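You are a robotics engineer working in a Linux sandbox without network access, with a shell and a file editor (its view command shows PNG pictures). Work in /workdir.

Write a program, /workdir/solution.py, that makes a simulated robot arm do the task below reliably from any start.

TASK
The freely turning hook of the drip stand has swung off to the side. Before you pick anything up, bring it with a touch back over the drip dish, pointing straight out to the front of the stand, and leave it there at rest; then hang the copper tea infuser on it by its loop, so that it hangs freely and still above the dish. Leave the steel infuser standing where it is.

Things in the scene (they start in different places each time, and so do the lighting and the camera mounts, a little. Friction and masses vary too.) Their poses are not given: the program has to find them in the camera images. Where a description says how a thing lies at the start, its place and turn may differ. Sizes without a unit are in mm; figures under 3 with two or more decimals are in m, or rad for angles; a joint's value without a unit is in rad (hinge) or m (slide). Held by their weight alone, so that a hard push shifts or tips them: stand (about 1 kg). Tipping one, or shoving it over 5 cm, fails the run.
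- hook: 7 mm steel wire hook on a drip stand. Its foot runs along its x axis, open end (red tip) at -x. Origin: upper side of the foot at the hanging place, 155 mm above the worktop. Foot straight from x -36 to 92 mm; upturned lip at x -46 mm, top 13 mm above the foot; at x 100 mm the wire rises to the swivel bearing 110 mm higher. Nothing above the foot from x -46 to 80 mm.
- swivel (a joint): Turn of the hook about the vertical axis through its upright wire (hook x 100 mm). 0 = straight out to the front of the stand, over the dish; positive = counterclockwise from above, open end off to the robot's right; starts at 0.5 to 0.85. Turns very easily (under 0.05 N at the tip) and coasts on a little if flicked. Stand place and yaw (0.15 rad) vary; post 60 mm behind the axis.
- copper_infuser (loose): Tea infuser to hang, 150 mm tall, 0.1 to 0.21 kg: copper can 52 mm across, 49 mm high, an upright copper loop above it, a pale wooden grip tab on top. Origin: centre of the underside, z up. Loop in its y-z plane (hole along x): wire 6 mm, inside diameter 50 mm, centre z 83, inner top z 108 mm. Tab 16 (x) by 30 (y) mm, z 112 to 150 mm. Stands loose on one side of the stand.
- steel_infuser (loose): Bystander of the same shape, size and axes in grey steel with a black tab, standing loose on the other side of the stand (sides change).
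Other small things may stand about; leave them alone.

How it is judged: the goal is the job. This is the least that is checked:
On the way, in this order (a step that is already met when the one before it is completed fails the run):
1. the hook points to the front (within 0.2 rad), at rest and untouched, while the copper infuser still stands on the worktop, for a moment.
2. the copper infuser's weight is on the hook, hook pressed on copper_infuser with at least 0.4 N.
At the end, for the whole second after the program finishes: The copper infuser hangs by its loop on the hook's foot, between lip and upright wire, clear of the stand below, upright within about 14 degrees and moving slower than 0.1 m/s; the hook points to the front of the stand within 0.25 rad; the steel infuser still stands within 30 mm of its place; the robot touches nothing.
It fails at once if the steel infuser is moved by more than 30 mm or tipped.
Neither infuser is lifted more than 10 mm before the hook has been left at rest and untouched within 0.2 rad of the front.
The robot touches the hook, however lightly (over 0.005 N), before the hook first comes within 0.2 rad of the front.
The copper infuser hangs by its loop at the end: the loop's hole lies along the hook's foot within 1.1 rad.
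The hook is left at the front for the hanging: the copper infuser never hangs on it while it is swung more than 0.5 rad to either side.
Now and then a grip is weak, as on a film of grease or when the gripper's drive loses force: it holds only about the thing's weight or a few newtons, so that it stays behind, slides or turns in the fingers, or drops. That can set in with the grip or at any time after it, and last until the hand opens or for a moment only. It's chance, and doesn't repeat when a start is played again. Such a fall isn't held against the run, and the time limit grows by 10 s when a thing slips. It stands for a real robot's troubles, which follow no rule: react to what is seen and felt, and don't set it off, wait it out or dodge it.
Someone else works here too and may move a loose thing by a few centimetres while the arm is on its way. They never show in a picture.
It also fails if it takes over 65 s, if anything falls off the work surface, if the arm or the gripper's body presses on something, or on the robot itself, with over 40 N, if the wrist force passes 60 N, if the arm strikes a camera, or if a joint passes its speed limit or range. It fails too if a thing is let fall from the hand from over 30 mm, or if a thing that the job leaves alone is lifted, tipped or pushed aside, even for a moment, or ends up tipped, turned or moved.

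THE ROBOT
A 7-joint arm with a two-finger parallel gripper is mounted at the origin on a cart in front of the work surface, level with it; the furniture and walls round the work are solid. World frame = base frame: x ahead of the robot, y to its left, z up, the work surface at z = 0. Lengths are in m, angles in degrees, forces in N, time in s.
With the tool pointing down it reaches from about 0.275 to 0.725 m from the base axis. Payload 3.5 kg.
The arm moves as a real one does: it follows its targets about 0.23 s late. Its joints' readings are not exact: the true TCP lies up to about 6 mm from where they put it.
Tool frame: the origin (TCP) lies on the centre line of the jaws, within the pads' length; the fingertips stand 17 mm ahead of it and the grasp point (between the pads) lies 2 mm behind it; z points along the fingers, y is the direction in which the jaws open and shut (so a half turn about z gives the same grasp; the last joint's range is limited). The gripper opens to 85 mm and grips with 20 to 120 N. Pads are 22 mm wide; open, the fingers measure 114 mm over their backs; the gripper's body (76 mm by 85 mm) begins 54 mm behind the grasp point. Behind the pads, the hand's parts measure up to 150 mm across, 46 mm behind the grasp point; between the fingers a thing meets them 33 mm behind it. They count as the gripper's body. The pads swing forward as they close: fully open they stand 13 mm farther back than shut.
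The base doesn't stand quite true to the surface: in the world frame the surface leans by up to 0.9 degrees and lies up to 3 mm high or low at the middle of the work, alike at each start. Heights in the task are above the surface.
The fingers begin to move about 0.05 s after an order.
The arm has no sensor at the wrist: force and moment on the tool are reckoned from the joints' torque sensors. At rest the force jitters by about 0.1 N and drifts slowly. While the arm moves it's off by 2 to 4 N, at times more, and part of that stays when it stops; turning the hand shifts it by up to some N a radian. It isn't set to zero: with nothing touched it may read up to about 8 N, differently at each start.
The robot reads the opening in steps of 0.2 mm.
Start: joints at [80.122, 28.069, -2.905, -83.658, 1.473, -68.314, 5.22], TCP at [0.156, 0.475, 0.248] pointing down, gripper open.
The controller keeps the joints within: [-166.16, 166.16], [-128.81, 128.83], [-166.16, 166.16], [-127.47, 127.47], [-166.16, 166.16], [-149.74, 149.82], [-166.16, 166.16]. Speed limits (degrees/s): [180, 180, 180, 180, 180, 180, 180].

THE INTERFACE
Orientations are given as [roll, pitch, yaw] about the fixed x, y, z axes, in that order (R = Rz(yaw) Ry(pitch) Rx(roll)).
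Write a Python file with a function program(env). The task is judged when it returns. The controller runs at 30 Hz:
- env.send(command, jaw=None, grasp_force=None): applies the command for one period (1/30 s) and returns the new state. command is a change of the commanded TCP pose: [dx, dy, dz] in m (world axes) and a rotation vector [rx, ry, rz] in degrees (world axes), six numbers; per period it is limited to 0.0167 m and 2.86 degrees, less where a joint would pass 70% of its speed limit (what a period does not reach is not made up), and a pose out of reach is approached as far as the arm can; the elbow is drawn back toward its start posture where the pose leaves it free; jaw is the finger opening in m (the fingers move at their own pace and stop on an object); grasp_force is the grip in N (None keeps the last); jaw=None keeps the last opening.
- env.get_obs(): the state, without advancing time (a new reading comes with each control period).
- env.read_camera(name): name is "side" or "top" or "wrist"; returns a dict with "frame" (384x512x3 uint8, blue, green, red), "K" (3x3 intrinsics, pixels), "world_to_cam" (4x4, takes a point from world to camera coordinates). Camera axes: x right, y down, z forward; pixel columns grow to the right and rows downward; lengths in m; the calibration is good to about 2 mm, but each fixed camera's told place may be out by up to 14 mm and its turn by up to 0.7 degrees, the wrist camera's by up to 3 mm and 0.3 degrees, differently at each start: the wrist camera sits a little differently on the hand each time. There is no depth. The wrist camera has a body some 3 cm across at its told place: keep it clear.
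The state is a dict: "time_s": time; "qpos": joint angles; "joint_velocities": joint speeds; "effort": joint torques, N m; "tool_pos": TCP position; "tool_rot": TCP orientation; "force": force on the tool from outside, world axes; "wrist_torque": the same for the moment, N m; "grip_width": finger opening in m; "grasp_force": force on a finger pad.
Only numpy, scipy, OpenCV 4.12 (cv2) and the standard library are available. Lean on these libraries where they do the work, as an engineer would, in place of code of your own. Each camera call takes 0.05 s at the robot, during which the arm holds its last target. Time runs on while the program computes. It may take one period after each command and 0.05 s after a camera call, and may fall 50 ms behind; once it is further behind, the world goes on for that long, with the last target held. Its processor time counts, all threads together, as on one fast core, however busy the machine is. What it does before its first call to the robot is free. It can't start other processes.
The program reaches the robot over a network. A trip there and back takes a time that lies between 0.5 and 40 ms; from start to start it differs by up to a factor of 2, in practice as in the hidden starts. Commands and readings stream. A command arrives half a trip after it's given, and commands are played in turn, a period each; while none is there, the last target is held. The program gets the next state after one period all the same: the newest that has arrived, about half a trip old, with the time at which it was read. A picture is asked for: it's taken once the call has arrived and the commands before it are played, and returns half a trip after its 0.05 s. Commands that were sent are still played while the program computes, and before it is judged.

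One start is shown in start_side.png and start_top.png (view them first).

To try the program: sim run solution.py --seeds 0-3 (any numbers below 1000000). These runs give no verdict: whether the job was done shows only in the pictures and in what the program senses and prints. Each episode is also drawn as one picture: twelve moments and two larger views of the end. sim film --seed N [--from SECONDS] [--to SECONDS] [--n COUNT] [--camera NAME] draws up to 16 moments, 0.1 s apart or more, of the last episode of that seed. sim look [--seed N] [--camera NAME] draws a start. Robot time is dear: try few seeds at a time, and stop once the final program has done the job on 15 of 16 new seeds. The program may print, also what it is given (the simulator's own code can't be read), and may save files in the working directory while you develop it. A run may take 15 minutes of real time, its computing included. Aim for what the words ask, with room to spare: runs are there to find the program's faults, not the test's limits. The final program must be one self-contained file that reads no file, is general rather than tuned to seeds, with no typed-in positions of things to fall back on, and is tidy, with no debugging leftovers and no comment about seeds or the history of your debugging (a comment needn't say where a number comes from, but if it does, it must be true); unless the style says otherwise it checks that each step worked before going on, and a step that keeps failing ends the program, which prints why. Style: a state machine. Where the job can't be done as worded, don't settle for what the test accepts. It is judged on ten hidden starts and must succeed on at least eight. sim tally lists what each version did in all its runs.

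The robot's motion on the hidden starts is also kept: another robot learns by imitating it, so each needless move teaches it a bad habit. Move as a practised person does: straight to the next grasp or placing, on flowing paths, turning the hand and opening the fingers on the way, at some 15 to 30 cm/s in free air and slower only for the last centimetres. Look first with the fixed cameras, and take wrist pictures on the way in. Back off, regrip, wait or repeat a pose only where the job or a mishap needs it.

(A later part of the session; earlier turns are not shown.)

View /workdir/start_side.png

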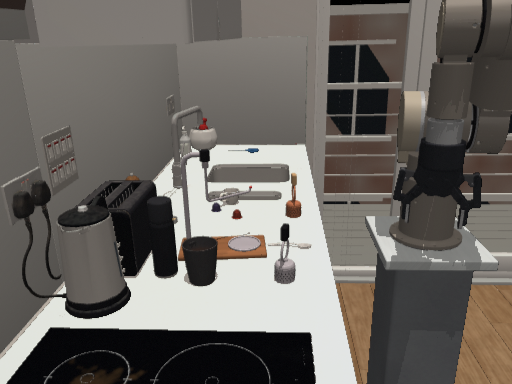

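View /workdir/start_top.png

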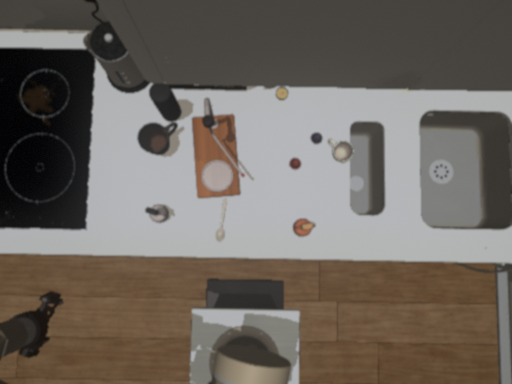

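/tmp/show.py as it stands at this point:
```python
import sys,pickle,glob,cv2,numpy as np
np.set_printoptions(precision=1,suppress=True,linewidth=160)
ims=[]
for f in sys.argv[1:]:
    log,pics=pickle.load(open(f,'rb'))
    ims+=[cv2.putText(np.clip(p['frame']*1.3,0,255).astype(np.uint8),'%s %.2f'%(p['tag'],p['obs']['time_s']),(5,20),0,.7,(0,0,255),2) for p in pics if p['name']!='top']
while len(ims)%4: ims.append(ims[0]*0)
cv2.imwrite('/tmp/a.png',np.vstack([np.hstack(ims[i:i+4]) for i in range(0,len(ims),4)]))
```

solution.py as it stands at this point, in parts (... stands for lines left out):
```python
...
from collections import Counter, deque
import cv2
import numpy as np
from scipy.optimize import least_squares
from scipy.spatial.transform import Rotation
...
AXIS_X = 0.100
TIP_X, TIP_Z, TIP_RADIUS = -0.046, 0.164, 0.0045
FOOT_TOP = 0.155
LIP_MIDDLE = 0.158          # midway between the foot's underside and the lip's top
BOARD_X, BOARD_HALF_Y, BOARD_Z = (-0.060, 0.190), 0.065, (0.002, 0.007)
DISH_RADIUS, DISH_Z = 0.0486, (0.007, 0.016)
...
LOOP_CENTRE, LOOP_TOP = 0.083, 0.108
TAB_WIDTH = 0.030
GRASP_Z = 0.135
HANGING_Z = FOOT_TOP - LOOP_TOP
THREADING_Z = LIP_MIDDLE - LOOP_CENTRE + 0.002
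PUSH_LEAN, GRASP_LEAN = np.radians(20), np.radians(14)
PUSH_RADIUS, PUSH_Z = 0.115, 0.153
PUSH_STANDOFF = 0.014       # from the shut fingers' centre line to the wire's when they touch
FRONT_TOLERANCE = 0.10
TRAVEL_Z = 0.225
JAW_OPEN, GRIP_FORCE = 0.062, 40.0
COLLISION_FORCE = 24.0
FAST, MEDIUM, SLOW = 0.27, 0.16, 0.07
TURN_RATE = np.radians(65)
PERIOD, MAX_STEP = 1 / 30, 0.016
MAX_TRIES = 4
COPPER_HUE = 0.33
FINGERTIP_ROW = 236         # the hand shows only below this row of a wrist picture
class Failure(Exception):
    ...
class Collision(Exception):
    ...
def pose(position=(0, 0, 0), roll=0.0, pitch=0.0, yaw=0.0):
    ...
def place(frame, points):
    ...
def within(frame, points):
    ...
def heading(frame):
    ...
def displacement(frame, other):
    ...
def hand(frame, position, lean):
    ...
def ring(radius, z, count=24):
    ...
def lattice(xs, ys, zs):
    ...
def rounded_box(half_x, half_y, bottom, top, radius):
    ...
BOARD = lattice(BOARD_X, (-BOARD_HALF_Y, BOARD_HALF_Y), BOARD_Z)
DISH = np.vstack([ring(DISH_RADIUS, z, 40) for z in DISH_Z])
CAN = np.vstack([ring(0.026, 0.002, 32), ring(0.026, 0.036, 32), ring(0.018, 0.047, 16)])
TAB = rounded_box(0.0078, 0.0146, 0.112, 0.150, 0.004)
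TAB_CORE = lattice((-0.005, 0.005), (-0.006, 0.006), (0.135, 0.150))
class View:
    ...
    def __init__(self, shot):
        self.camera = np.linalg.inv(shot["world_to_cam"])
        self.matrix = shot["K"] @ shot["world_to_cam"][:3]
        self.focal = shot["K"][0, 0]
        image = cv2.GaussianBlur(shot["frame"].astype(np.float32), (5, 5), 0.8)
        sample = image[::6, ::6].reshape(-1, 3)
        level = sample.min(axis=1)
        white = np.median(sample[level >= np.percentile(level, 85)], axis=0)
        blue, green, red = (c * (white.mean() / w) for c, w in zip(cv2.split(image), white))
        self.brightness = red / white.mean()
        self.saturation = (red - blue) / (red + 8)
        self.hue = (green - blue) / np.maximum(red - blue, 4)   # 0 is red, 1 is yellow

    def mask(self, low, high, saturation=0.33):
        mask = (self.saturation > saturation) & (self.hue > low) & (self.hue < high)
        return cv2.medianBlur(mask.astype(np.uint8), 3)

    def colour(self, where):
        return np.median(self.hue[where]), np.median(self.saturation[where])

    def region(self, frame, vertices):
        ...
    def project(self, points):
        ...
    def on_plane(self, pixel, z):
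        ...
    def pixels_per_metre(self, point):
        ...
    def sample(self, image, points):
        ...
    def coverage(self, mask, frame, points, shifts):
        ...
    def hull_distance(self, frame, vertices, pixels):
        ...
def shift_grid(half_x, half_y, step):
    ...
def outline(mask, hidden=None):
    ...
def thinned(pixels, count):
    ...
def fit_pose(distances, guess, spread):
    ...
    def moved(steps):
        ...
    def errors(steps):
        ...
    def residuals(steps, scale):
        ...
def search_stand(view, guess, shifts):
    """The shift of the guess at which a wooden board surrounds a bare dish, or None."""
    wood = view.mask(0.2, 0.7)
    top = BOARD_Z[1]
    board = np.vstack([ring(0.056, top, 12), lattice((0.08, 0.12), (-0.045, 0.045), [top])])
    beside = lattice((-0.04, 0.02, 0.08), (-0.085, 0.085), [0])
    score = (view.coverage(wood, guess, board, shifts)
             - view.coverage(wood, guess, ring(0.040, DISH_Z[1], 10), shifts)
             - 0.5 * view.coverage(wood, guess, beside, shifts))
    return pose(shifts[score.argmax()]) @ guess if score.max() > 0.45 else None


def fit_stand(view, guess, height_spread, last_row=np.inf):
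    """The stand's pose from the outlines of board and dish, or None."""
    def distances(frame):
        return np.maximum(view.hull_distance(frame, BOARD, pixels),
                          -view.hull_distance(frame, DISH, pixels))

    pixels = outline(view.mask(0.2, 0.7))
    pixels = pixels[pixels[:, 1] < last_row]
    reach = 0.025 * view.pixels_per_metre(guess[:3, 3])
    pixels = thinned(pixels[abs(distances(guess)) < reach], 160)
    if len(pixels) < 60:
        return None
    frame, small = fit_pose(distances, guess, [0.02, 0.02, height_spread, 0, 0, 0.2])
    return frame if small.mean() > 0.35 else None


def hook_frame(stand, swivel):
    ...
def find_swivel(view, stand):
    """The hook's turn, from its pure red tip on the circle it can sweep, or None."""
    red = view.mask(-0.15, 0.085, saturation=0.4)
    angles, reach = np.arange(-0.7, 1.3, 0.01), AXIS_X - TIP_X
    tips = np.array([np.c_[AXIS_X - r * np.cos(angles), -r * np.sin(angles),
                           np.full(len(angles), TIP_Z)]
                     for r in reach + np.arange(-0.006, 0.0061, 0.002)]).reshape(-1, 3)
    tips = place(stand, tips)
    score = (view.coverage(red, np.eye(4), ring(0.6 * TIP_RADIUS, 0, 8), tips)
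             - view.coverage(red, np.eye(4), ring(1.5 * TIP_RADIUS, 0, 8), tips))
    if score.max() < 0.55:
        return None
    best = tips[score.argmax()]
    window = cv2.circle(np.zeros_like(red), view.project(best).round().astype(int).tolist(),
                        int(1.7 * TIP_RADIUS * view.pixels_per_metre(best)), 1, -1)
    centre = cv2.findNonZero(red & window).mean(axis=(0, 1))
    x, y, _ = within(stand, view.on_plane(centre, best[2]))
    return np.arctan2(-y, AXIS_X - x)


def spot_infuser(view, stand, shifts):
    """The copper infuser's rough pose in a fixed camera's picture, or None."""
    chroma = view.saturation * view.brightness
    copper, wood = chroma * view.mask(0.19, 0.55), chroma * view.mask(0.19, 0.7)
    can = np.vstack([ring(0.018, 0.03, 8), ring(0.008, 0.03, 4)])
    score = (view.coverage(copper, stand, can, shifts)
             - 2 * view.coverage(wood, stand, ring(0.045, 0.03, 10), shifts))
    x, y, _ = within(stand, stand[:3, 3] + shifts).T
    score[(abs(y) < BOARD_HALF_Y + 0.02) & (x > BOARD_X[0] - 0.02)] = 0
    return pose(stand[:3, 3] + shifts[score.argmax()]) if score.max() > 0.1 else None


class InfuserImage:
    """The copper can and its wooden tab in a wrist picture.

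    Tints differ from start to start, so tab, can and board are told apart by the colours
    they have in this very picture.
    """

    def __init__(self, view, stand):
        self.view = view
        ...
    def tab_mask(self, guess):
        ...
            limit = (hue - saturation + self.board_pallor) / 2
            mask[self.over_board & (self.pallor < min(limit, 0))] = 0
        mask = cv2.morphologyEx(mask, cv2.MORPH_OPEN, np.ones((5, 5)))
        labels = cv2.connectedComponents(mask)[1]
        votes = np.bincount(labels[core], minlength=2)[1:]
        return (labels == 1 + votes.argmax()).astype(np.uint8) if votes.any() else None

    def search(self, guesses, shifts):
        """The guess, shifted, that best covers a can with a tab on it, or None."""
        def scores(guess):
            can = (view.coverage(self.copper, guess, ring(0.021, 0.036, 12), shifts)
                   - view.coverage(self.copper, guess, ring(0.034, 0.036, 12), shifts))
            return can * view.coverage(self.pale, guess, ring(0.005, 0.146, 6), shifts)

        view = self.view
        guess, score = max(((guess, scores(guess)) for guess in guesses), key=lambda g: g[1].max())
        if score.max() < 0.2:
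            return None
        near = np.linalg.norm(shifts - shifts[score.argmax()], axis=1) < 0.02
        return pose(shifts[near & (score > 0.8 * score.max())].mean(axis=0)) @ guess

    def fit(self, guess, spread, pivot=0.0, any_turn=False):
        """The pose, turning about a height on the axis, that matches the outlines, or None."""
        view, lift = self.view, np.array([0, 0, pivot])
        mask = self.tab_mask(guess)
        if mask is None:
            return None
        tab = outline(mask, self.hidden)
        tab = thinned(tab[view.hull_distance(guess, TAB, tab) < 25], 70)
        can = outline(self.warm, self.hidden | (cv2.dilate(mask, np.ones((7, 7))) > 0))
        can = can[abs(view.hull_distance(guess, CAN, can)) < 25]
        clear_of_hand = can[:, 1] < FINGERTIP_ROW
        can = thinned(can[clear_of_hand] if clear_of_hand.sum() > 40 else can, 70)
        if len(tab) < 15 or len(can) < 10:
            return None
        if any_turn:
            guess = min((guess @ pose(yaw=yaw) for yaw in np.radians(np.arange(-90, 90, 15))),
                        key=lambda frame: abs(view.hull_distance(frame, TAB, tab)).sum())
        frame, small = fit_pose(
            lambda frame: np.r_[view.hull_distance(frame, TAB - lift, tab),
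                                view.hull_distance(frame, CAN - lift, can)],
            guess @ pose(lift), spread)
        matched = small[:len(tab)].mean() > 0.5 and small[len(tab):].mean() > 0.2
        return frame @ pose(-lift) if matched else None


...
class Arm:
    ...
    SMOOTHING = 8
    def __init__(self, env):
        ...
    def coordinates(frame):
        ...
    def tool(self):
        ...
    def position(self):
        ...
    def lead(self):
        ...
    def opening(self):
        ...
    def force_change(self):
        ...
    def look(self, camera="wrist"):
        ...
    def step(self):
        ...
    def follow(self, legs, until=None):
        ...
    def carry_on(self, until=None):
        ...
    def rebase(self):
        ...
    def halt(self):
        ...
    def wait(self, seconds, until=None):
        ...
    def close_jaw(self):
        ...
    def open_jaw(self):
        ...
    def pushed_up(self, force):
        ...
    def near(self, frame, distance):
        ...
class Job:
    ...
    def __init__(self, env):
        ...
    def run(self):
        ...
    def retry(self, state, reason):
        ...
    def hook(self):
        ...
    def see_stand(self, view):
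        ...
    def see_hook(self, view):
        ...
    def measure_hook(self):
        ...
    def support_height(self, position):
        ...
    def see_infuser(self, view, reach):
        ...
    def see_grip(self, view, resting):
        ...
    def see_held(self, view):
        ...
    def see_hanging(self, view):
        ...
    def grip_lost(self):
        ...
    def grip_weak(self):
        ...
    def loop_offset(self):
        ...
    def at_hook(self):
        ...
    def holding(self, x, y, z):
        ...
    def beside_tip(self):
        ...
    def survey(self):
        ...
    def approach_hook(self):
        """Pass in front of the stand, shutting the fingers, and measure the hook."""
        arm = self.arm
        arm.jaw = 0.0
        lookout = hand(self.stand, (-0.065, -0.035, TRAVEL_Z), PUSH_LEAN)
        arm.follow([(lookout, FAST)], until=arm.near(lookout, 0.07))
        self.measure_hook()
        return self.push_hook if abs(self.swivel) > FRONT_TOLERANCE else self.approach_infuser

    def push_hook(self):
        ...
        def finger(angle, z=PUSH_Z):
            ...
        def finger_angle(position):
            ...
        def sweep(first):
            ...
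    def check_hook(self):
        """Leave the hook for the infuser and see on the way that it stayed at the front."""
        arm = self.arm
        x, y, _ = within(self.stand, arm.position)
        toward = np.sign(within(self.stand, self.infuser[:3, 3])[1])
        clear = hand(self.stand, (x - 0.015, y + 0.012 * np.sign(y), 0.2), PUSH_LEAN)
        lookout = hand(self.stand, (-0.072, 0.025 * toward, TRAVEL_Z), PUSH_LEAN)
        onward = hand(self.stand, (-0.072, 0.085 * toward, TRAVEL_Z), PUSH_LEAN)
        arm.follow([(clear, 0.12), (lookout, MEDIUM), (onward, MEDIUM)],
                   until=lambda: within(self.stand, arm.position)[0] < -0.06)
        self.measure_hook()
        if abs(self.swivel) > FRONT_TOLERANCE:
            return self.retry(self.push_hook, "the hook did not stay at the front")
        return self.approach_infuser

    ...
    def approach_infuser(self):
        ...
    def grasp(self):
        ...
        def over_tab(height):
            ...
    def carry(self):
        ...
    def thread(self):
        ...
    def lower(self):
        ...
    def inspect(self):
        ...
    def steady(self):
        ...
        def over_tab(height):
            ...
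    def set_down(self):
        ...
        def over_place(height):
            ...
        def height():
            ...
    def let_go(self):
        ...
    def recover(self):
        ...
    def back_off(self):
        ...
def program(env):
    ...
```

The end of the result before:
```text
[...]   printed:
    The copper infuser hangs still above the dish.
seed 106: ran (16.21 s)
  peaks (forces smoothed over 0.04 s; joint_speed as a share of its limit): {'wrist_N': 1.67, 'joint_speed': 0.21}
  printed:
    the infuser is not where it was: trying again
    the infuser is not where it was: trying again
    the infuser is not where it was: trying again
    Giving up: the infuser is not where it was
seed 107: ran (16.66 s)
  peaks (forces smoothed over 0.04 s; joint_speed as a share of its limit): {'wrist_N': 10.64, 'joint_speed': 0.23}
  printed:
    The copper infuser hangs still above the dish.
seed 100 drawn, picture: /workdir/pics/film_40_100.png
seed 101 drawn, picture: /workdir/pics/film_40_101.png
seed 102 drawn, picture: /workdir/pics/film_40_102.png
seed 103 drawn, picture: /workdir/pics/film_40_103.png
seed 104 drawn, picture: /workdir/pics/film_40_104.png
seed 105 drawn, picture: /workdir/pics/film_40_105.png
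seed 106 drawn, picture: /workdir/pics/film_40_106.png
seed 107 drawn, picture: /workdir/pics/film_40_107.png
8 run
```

```bash
cd /workdir; mv d/run_* old/; cat solution.py dbg_tail.py > dbg.py; sim run dbg.py --seeds 106 | cut -c1-150; python3 /tmp/replay.py d/run_*; python3 - <<'E'
import pickle,numpy as np,cv2,glob
from solution import *
rows=[]
log,pics=pickle.load(open(glob.glob('d/run_*')[0],'rb'))
for p in [p for p in pics if p['tag'] in('approach_infuser','grasp')][:4]:
    v=View(p);I=InfuserImage(v,p['mem']['stand']);g=I.search([p['mem']['infuser']],shift_grid(.06,.06,.004));m=None if g is None else I.tab_mask(g)
    cm=lambda a:cv2.applyColorMap(np.clip(a*255,0,255).astype(np.uint8),cv2.COLORMAP_TURBO)
    rows.append(np.hstack([p['frame'],cm(v.saturation),cm(v.hue*(v.saturation>.2)),np.dstack([I.pale,I.pale*0 if m is None else m,I.copper]).astype(np.uint8)*255]))
bar=cv2.applyColorMap(np.tile((np.arange(2048)//8).astype(np.uint8),(20,1)),cv2.COLORMAP_TURBO)
for k in range(10): cv2.putText(bar,str(k/10),(int(k*204.8),15),0,.5,(255,255,255))
cv2.imwrite('/tmp/a.png',np.vstack(rows+[bar]))
E
```

View /tmp/a.png

```text
seed 106: ran (16.21 s)
  peaks (forces smoothed over 0.04 s; joint_speed as a share of its limit): {'wrist_N': 1.67, 'joint_speed': 0.21}
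  printed:
     0.00 survey           sw None st  inf [408. 324.   0.][0. 0. 0.] held None w 85.3
     2.08 approach_hook    sw 0.828 st [503.5  68.4   1.9][ 0.   0.  -0.9] inf  held None w 0.0
     6.09 push_hook        sw 0.828 st [503.8  67.4   1. ][ 0.   0.  -1.1] inf  held None w 0.0
     7.19 check_hook       sw -0.015 st [503.2  68.3   1.8][ 0.   0.  -0.9] inf  held None w 0.0
     8.37 approach_infuser sw -0.015 st  inf [409.5 336.3  -2.4][  0.    0.  -12.9] held None w 61.9
    the infuser is not where it was: trying again
     9.33 grasp            sw -0.015 st  inf [409.4 335.1  -1.1][  0.    0.  -12.1] held None w 61.9
     9.75 let_go           sw -0.015 st  inf  held None w 61.9
    10.24 approach_infuser sw -0.015 st  inf [409.6 334.8  -0.4][ 0.   0.  -9.9] held None w 61.9
    the infuser is not where it was: trying again
    11.18 grasp            sw -0.015 st  inf [409.3 335.   -0.6][  0.    0.  -13.6] held None w 61.9
    11.59 let_go           sw -0.015 st  inf  held None w 61.9
    12.07 approach_infuser sw -0.015 st  inf [409.5 334.9  -0.2][  0.    0.  -10.4] held None w 61.9
    the infuser is not where it was: trying again
    13.02 grasp            sw -0.015 st  inf [409.1 335.   -0.9][  0.    0.  -13.3] held None w 61.9
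    13.43 let_go           sw -0.015 st  inf  held None w 61.9
    13.92 approach_infuser sw -0.015 st  inf [409.5 334.9  -0.4][  0.    0.  -12.3] held None w 61.9
    Giving up: the infuser is not where it was
    d/run_1799220834456.pkl
seed 106 drawn, picture: /workdir/pics/film_41_106.png
1 run
d/run_1799220834456.pkl
   6 approach_infuser False [408.  324.    1.8][0. 0. 0.] 0.89 0.07 0.117
   7 approach_infuser True [409.5 336.3  -2.4][  0.    0.  -12.6] 0.96 0.46 0.101
   8 grasp True [409.3 335.1  -1.2][  0.    0.  -12.7] 0.94 0.37 0.112
   9 grasp False [409.4 335.1  -1.1][  0.    0.  -12.1] 0.73 0.24 0.121
   10 approach_infuser False [409.4 335.1   1.8][  0.    0.  -12.1] 0.77 0.18 0.147
   11 approach_infuser True [409.7 334.9  -0.3][  0.    0.  -10.2] 0.86 0.66 0.147
   12 grasp True [409.3 335.   -0.6][  0.    0.  -13.5] 0.69 0.59 0.11
   13 grasp False [409.3 335.   -0.6][  0.    0.  -13.6] 0.80 0.18 0.126
   14 approach_infuser False [409.3 335.    1.8][  0.    0.  -13.6] 0.73 0.08 0.126
   15 approach_infuser True [409.5 334.9  -0.2][  0.    0.  -10.3] 0.85 0.67 0.108
   16 grasp True [409.1 335.   -0.9][  0.    0.  -13.3] 0.79 0.38 0.142
   17 grasp False [409.1 335.   -0.9][  0.    0.  -13.3] 0.76 0.07 0.094
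   18 approach_infuser False [409.1 335.    1.8][  0.    0.  -13.3] 0.73 0.13 0.081
   19 approach_infuser True [409.5 334.9  -0.4][  0.    0.  -12.5] 0.86 0.60 0.088
   20 grasp True [409.1 335.1  -0.4][  0.    0.  -14.1] 0.67 0.40 0.08
   21 grasp False [409.1 335.1  -0.4][  0.    0.  -14.5] 0.73 0.07 0.069
```

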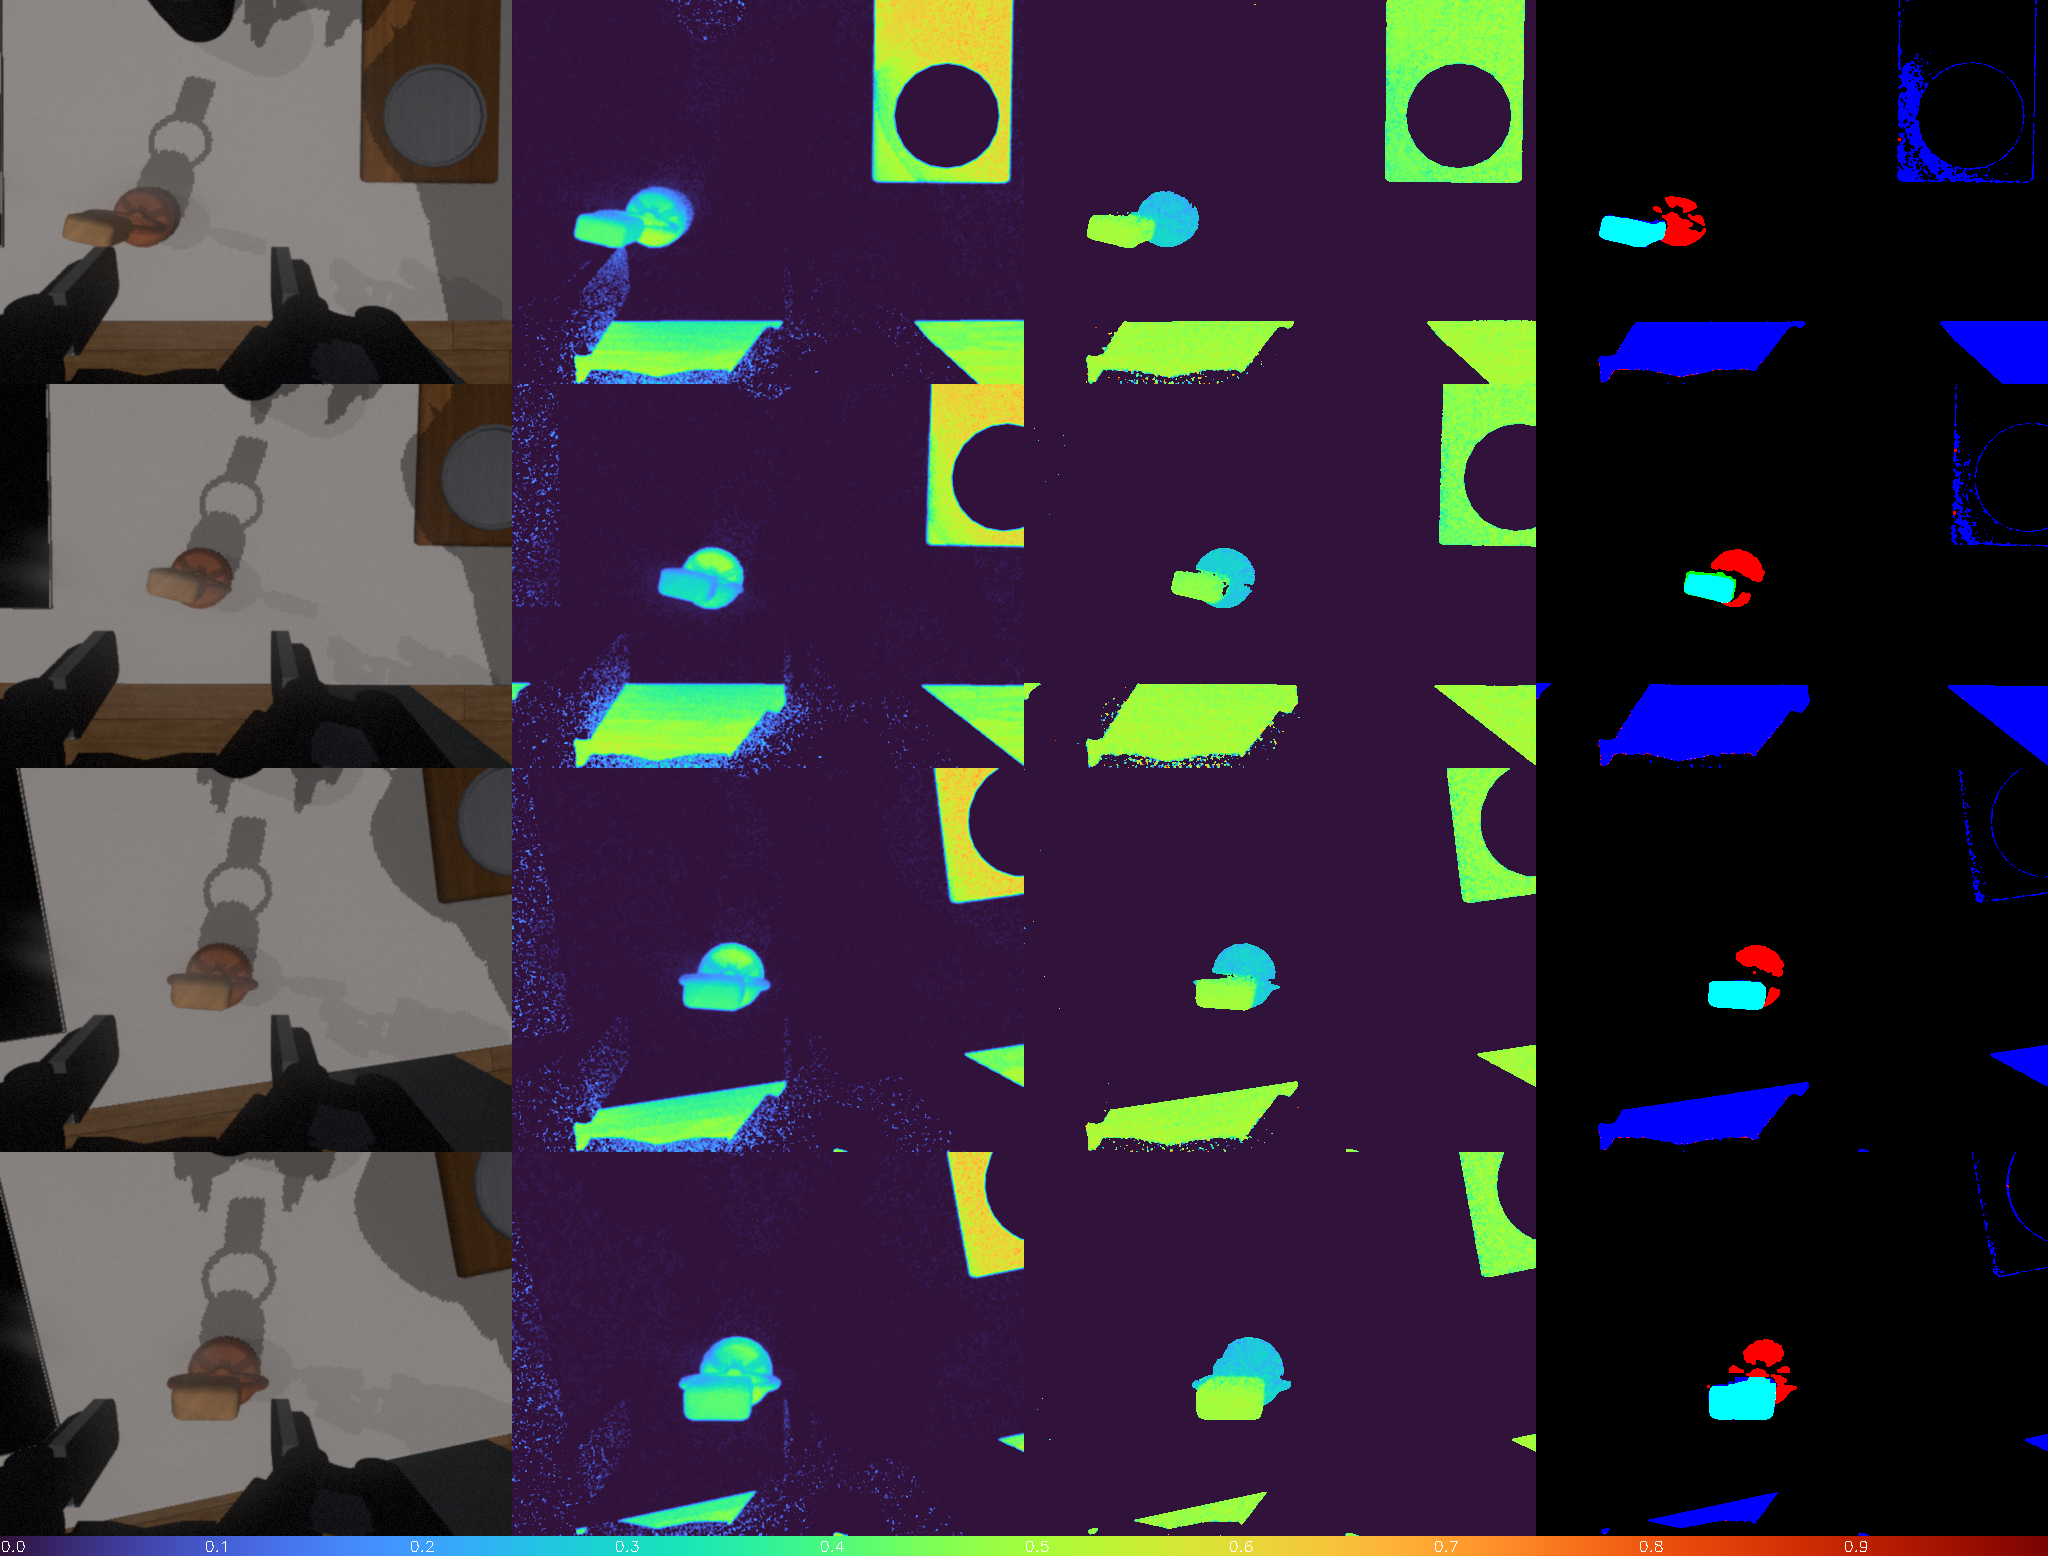

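```bash
cd /workdir; cp solution.py old/v1.py; python3 - <<'E'
s=open('solution.py').read()
def rep(a,b):
    global s
    assert a in s,a
    s=s.replace(a,b)
a=s.index("    Tints differ from start");b=s.index("    def search(self, guesses")
s=s[:a]+'''    Tints, shadows and haze on the lens differ from start to start, so tab, can, board and
    worktop are told apart by the colours they have in this very picture.
    """

    def __init__(self, view, stand):
        self.view = view
        self.copper = view.mask(0.17, 0.42, saturation=0.15)
        self.pale = view.mask(0.41, 1.4, saturation=0.15)
        self.pallor = view.hue - view.saturation
        self.over_board = view.region(stand, BOARD * 1.05) & ~view.region(stand, DISH * 0.96)
        board = self.over_board & (view.saturation > 0.15)
        self.board_pallor = None
        self.not_copper = np.zeros_like(board)
        if np.count_nonzero(board) > 3000:
            board_hue, board_saturation = view.colour(board)
            self.board_pallor = board_hue - board_saturation
            self.not_copper = board & (view.hue > (COPPER_HUE + board_hue) / 2)
            self.copper[self.not_copper] = 0
            self.pale[board & (self.pallor < self.board_pallor + 0.06)] = 0
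        # The camera sits beside the right finger, so only that one cuts into the outlines.
        dark = (view.brightness < 0.25) & (view.saturation < 0.25)
        dark[:FINGERTIP_ROW] = False
        self.hidden = cv2.dilate(dark.astype(np.uint8), np.ones((1, 9)), anchor=(0, 0)) > 0

    def masks(self, guess):
        """Masks of the tab and of the whole infuser, cut midway between the colours found
        at the guess and around it, or None."""
        view = self.view
        on_tab = view.region(guess, TAB_CORE) & (self.pale > 0)
        on_can = view.region(guess, CAN) & (self.copper > 0)
        if min(np.count_nonzero(on_tab), np.count_nonzero(on_can)) < 10:
            return None
        around = view.sample(view.saturation, place(guess, ring(0.038, 0.036, 40))[None])
        worktop = np.percentile(np.r_[0, around[around < 0.28]], 75)
        tab_hue, tab_saturation = view.colour(on_tab)
        tab_hue = min(tab_hue, 0.57)    # overexposure makes its top yellower than its sides
        can_hue, can_saturation = view.colour(on_can)

        whole = view.mask(0.15, 1.4, saturation=(0.9 * can_saturation + worktop) / 2)
        whole[self.not_copper] = 0
        whole = cv2.morphologyEx(whole, cv2.MORPH_OPEN, np.ones((3, 3)))

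        tab = view.mask((can_hue + tab_hue) / 2, 1.4, saturation=(tab_saturation + worktop) / 2)
        if self.board_pallor is not None:
            limit = (tab_hue - tab_saturation + self.board_pallor) / 2
            tab[self.over_board & (self.pallor < limit)] = 0
        labels = cv2.connectedComponents(cv2.morphologyEx(tab, cv2.MORPH_OPEN, np.ones((5, 5))))[1]
        votes = np.bincount(labels[on_tab], minlength=2)[1:]
        return ((labels == 1 + votes.argmax()).astype(np.uint8), whole) if votes.any() else None

'''+s[b:]
rep('''        mask = self.tab_mask(guess)
        if mask is None:
            return None
        tab = outline(mask, self.hidden)
''','''        masks = self.masks(guess)
        if masks is None:
            return None
        tab_mask, whole_mask = masks
        tab = outline(tab_mask, self.hidden)
''')
rep("outline(self.warm, self.hidden | (cv2.dilate(mask,","outline(whole_mask, self.hidden | (cv2.dilate(tab_mask,")
rep('''        mask = (self.saturation > saturation) & (self.hue > low) & (self.hue < high)
        return cv2.medianBlur(mask.astype(np.uint8), 3)
''','''        mask = (self.saturation > saturation) & (self.hue > low) & (self.hue < high)
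        return cv2.medianBlur((mask & self.above_noise).astype(np.uint8), 3)

    def board_mask(self):
        """Strong orange, and weak orange too where its hue is just the board's."""
        return self.mask(0.2, 0.7) | self.mask(0.3, 0.51, saturation=0.2)
''')
rep("        self.hue = (green","        self.above_noise = red - blue > 6\n        self.hue = (green")
rep("wood = view.mask(0.2, 0.7)","wood = view.board_mask()")
rep("outline(view.mask(0.2, 0.7))","outline(view.board_mask())")
rep("0.085, saturation=0.4)","0.085, saturation=0.25)")
a=s.index("    chroma = view.saturation * view");b=s.index("    x, y, _ = within(stand, stand[:3, 3] + shifts).T")
s=s[:a]+'''    chroma = view.saturation * view.brightness
    copper, wood = (chroma * view.mask(0.19, high, saturation=0.18) for high in (0.55, 0.7))
    can = np.vstack([ring(0.018, 0.03, 8), ring(0.008, 0.03, 4)])
    score = (view.coverage(copper, stand, can, shifts)
             - 2 * view.coverage(wood * (chroma > 0.16), stand, ring(0.045, 0.03, 10), shifts))
    score *= view.coverage(view.brightness > 0.4, stand, ring(0.036, 0.03, 10), shifts)
'''+s[b:]
rep("if score.max() > 0.1 else","if score.max() > 0.06 else")
rep('''"""The copper infuser's rough pose in a fixed camera's picture, or None."""''','''"""The rough pose of a copper disc on the light worktop, off the board, or None."""''')
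open('solution.py','w').write(s)
E
cat > /tmp/stress.py <<'E'
import sys,os;os.environ['OMP_NUM_THREADS']='1';os.environ['OPENBLAS_NUM_THREADS']='1'
sys.path[:0]=['/workdir','/workdir/old']
import pickle,glob,importlib,collections,numpy as np,cv2
from multiprocessing import Pool
S=importlib.import_module(sys.argv[1]);cv2.setNumThreads(1)
class E:
    def __init__(s,p): s.p=p
    def get_obs(s): return s.p['obs']
    def read_camera(s,n): return s.p
def haze(p,X,a,rng):
    if a==0: return p
    c=S.View(p).project(np.asarray(X))+rng.normal(0,20,2);y,x=np.mgrid[:384,:512]
    G=(a*np.exp(-((x-c[0])**2+(y-c[1])**2)/2/70**2))[...,None];im=p['frame'].astype(np.float32)
    veil=np.percentile(im.reshape(-1,3),75,axis=0) if p['name']=='wrist' else np.percentile(im.reshape(-1,3),85,axis=0)
    return dict(p,frame=(im*(1-G)+G*(.5*cv2.GaussianBlur(im,(0,0),15)+.5*veil)).astype(np.uint8))
def one(fn):
    log,pics=pickle.load(open(fn,'rb'));out=[];rng=np.random.default_rng(0);seen=collections.Counter()
    for i,p in enumerate(pics[:-1]):
        tag=p['tag'];m=p['mem'];n=pics[i+1]['mem'];seen[tag]+=1
        if i>17: break
        for a in(0,.3,.45):
            def job(X):
                q=haze(p,X,a,rng);j=S.Job(E(q));vars(j).update({k:(v.copy() if hasattr(v,'copy') else v) for k,v in m.items()});return j,S.View(q)
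            if tag=='survey':
                for nm in('stand','infuser'):
                    j,v=job(n[nm][:3,3]);j.survey();r=getattr(j,nm);out.append(('top_'+nm,a,fn,i,None if r is None else (r-n[nm])[:3,3]*1000))
            elif tag in('approach_hook','check_hook') and n['swivel'] is not None:
                j,v=job(S.place(S.hook_frame(n['stand'],n['swivel']),(-.046,0,.164)));ok=j.see_hook(v);out.append(('hook',a,fn,i,np.r_[(j.stand-n['stand'])[:2,3]*1000,(j.swivel-n['swivel'])*100] if ok else None))
            elif tag=='push_hook':
                j,v=job(n['stand'][:3,3]);ok=j.see_stand(v);out.append(('stand',a,fn,i,(j.stand-n['stand'])[:3,3]*1000 if ok else None))
            elif tag in('approach_infuser','grasp') and p['obs']['grip_width']>.04 and m['held'] is None:
                j,v=job(S.place(n['infuser'],(0,0,.08)));ok=j.see_infuser(v,.07);out.append((tag,a,fn,i,(j.infuser-n['infuser'])[:3,3]*1000 if ok else None))
            elif tag in('carry','thread','lower') and i<15:
                g=[q for q in pics[:i] if q['tag']=='grasp'][-1];st=rng.bit_generator.state
                rng.bit_generator.state=np.random.default_rng(i).bit_generator.state
                gq=haze(g,S.place(m['infuser'],(0,0,.08)),a,rng);jg=S.Job(E(gq));vars(jg).update(g['mem'])
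                rng.bit_generator.state=np.random.default_rng(i).bit_generator.state
                j,v=job(S.place(S.View(p).camera@np.linalg.inv(m['mount'])@m['held'],(0,0,.08)))
                ok=jg.see_grip(S.View(gq),m['infuser'])
                if ok: j.held,j.depth_error,j.mount=jg.held,jg.depth_error,jg.mount;h=j.held;ok=j.see_held(v)
                out.append((tag,a,fn,i,(np.linalg.inv(h)@j.held)[:3,3]*1000 if ok else None))
            elif tag=='inspect' and seen[tag]<3:
                j,v=job(S.place(m['stand'],(0,0,.12)));j.see_hook(v);h=j.see_hanging(v);out.append((tag,a,fn,i,None if h is None else S.within(j.hook,h[:3,3])*1000-[0,0,47]))
    return out
if __name__=='__main__':
    ids=sys.argv[2].split(',') if len(sys.argv)>2 else '7362706 7364560 7369250 7984889 7991543 8002638 8012784 8098584 8113509 8368082 8514049 8831022 9254310 9592971 0214383 0221564 0834456'.split()
    fs=[glob.glob(f'*/run_*{k}.pkl')[0] for k in ids]
    R=sum(Pool(4).map(one,fs),[]);np.set_printoptions(precision=1,suppress=True)
    for k in sorted({r[:2] for r in R}):
        rs=[r for r in R if r[:2]==k];g=np.array([r[4] for r in rs if r[4] is not None])
        print(k,len(g),'/',len(rs),'mean',g.mean(0),'max',abs(g).max(0),[(r[2][-11:-4],r[3]) for r in rs if r[4] is None or abs(r[4]).max()>12][:5])
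E
time python3 /tmp/stress.py v1; python3 /tmp/stress.py solution
```

```text
the stand is not to be seen: trying again
the copper infuser is not to be seen: trying again
the copper infuser is not to be seen: trying again
the stand is not to be seen: trying again
the copper infuser is not to be seen: trying again
the stand is not to be seen: trying again
the copper infuser is not to be seen: trying again
the stand is not to be seen: trying again
the copper infuser is not to be seen: trying again
the stand is not to be seen: trying again
the copper infuser is not to be seen: trying again
the stand is not to be seen: trying again
the copper infuser is not to be seen: trying again
the stand is not to be seen: trying again
the copper infuser is not to be seen: trying again
the stand is not to be seen: trying again
the stand is not to be seen: trying again
the stand is not to be seen: trying again
the copper infuser is not to be seen: trying again
the stand is not to be seen: trying again
the copper infuser is not to be seen: trying again
the stand is not to be seen: trying again
the stand is not to be seen: trying again
the stand is not to be seen: trying again
the copper infuser is not to be seen: trying again
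the stand is not to be seen: trying again
the copper infuser is not to be seen: trying again
the copper infuser is not to be seen: trying again
the stand is not to be seen: trying again
the copper infuser is not to be seen: trying again
the copper infuser is not to be seen: trying again
the copper infuser is not to be seen: trying again
the stand is not to be seen: trying again
the copper infuser is not to be seen: trying again
the stand is not to be seen: trying again
the copper infuser is not to be seen: trying again
('approach_infuser', 0) 19 / 23 mean [0.  0.  0.1] max [0.3 0.5 1.2] [('9254310', 6), ('0834456', 6), ('0834456', 10), ('0834456', 14)]
('approach_infuser', 0.3) 12 / 23 mean [ 0.  -0.  -1.1] max [0.6 0.8 2.3] [('7991543', 6), ('8012784', 6), ('8514049', 6), ('9254310', 6), ('0221564', 6)]
('approach_infuser', 0.45) 12 / 23 mean [-0.2 -0.2 -2.1] max [1.3 1.6 3.8] [('7991543', 6), ('8514049', 6), ('9254310', 6), ('0214383', 6), ('0221564', 6)]
('carry', 0) 16 / 16 mean [ 0.1  0.  -0.9] max [ 1.   0.  14.1] [('8368082', 11)]
('carry', 0.3) 16 / 16 mean [ 0.  0. -1.] max [ 0.9  0.  15.4] [('8368082', 11)]
('carry', 0.45) 15 / 16 mean [ 0.1 -0.  -1.1] max [ 1.   0.  14.9] [('8368082', 11), ('8514049', 11)]
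('grasp', 0) 51 / 54 mean [ 0.1 -0.   0.2] max [0.6 0.5 2. ] [('0834456', 9), ('0834456', 13), ('0834456', 17)]
('grasp', 0.3) 49 / 54 mean [-0.3  0.1 -0.8] max [2.7 1.1 2.6] [('8514049', 7), ('8514049', 8), ('0834456', 9), ('0834456', 13), ('0834456', 17)]
('grasp', 0.45) 39 / 54 mean [-0.4  0.4 -1.8] max [1.5 1.2 5.7] [('8368082', 7), ('8514049', 7), ('8514049', 8), ('8514049', 9), ('0214383', 7)]
('hook', 0) 34 / 34 mean [0. 0. 0.] max [0. 0. 0.] []
('hook', 0.3) 27 / 34 mean [-0.1  0.   0.1] max [0.5 0.2 0.7] [('8012784', 1), ('8113509', 1), ('8514049', 1), ('8514049', 5), ('8831022', 1)]
('hook', 0.45) 19 / 34 mean [-0.1 -0.   0.1] max [0.6 0.3 0.7] [('7364560', 1), ('8002638', 5), ('8012784', 1), ('8012784', 5), ('8113509', 1)]
('inspect', 0) 22 / 22 mean [ 0.9 -0.8  0.2] max [12.4  2.9  2.1] [('9592971', 14)]
('inspect', 0.3) 22 / 22 mean [ 1.2 -0.7  0.2] max [12.5  3.3  2.1] [('9592971', 14)]
('inspect', 0.45) 17 / 22 mean [ 0.7 -0.2  0.3] max [12.1  5.4  1.9] [('7369250', 16), ('8012784', 15), ('8012784', 16), ('8113509', 15), ('8113509', 16)]
('lower', 0) 10 / 10 mean [-2.3  0.  -3.2] max [18.9  0.  29.2] [('8831022', 14)]
('lower', 0.3) 10 / 10 mean [-2.4 -0.  -3.2] max [19.5  0.  30.3] [('8831022', 14)]
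('lower', 0.45) 10 / 10 mean [-1.7 -0.  -3.6] max [17.   0.  33.6] [('8831022', 14)]
('stand', 0) 51 / 51 mean [0. 0. 0.] max [0. 0. 0.] []
('stand', 0.3) 51 / 51 mean [ 0.2  0.1 -0.3] max [0.6 0.7 1.3] []
('stand', 0.45) 50 / 51 mean [ 0.4  0.2 -0.6] max [1.3 0.6 1.9] [('8514049', 2)]
('thread', 0) 26 / 26 mean [-0.1  0.  -0.5] max [3.4 0.  4.4] []
('thread', 0.3) 26 / 26 mean [-0.1  0.  -0.5] max [3.  0.  4.6] []
('thread', 0.45) 26 / 26 mean [ 0.5  0.  -0.7] max [3.7 0.  5.3] []
('top_infuser', 0) 17 / 17 mean [0. 0. 0.] max [0. 0. 0.] []
('top_infuser', 0.3) 8 / 17 mean [-3.  1.  0.] max [16.  8.  0.] [('7369250', 0), ('7984889', 0), ('8098584', 0), ('8368082', 0), ('8514049', 0)]
('top_infuser', 0.45) 3 / 17 mean [176.  485.3   0. ] max [200. 512.   0.] [('7362706', 0), ('7364560', 0), ('7369250', 0), ('7984889', 0), ('7991543', 0)]
('top_stand', 0) 17 / 17 mean [0. 0. 0.] max [0. 0. 0.] []
('top_stand', 0.3) 11 / 17 mean [ 0.4 -0.2  0. ] max [1.5 1.  0. ] [('7369250', 0), ('7984889', 0), ('8368082', 0), ('9592971', 0), ('0221564', 0)]
('top_stand', 0.45) 5 / 17 mean [0.2 0.1 0. ] max [1.1 1.6 0. ] [('7369250', 0), ('7984889', 0), ('7991543', 0), ('8098584', 0), ('8113509', 0)]
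('approach_infuser', 0) 21 / 23 mean [0.2 0.  1.1] max [0.9 3.3 4.4] [('9254310', 6), ('0834456', 6)]
('approach_infuser', 0.3) 21 / 23 mean [ 0.1 -0.   0.9] max [0.9 3.2 3. ] [('9254310', 6), ('0834456', 6)]
('approach_infuser', 0.45) 21 / 23 mean [ 0.2 -0.   0.9] max [0.9 3.2 2.9] [('9254310', 6), ('0834456', 6)]
('carry', 0) 16 / 16 mean [ 0.1 -0.  -0.9] max [ 1.   0.  14.8] [('8368082', 11)]
('carry', 0.3) 16 / 16 mean [ 0.1  0.  -1.1] max [ 1.1  0.  15.8] [('8368082', 11)]
('carry', 0.45) 16 / 16 mean [ 0.1  0.  -1.1] max [ 1.   0.  15.6] [('8368082', 11)]
('grasp', 0) 54 / 54 mean [ 0.3 -0.1  1.1] max [1.1 0.9 4.1] []
('grasp', 0.3) 54 / 54 mean [ 0.3 -0.1  1.1] max [1.1 0.9 4.3] []
('grasp', 0.45) 54 / 54 mean [ 0.3 -0.1  1. ] max [1.1 0.8 4.4] []
('hook', 0) 34 / 34 mean [-0.1 -0.  -0. ] max [0.5 0.3 0.5] []
('hook', 0.3) 34 / 34 mean [-0.2 -0.  -0. ] max [0.5 0.4 0.3] []
('hook', 0.45) 32 / 34 mean [-0.2 -0.   4.1] max [  0.6   0.4 131.4] [('8002638', 5), ('9254310', 5), ('0834456', 5)]
('inspect', 0) 22 / 22 mean [ 0.9 -0.9  0.2] max [12.2  2.9  2.1] [('9592971', 14)]
('inspect', 0.3) 22 / 22 mean [ 0.9 -0.9  0.2] max [12.4  3.1  2.1] [('9592971', 14)]
('inspect', 0.45) 22 / 22 mean [ 1.  -0.9  0.2] max [12.5  3.   2. ] [('9592971', 14)]
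('lower', 0) 10 / 10 mean [-2.2 -0.  -3.2] max [19.   0.  29.2] [('8831022', 14)]
('lower', 0.3) 10 / 10 mean [-2.3 -0.  -3.2] max [19.1  0.  29.8] [('8831022', 14)]
('lower', 0.45) 10 / 10 mean [-2.3 -0.  -3.4] max [18.9  0.  29.8] [('8831022', 14)]
('stand', 0) 51 / 51 mean [-0.5 -0.6  1.9] max [1.1 1.5 3.1] []
('stand', 0.3) 51 / 51 mean [-0.4 -0.6  1.8] max [1.  1.5 3.2] []
('stand', 0.45) 51 / 51 mean [-0.4 -0.5  1.6] max [1.  1.3 2.8] []
('thread', 0) 26 / 26 mean [-0.1  0.  -0.5] max [3.6 0.  4.1] []
('thread', 0.3) 26 / 26 mean [-0.2  0.  -0.6] max [3.6 0.  4.1] []
('thread', 0.45) 26 / 26 mean [-0.1  0.  -0.7] max [3.5 0.  4. ] []
('top_infuser', 0) 17 / 17 mean [ 0.5 -0.   0. ] max [8. 0. 0.] []
('top_infuser', 0.3) 17 / 17 mean [0.  0.5 0. ] max [8. 8. 0.] []
('top_infuser', 0.45) 17 / 17 mean [ 0.5 -0.   0. ] max [8. 0. 0.] []
('top_stand', 0) 17 / 17 mean [-0.6  0.1  0. ] max [1.1 0.5 0. ] []
('top_stand', 0.3) 17 / 17 mean [-0.1  0.   0. ] max [0.6 0.3 0. ] []
('top_stand', 0.45) 17 / 17 mean [ 0.2 -0.   0. ] max [0.5 1.  0. ] []

real	0m43.711s
user	1m54.956s
sys	0m11.805s
```

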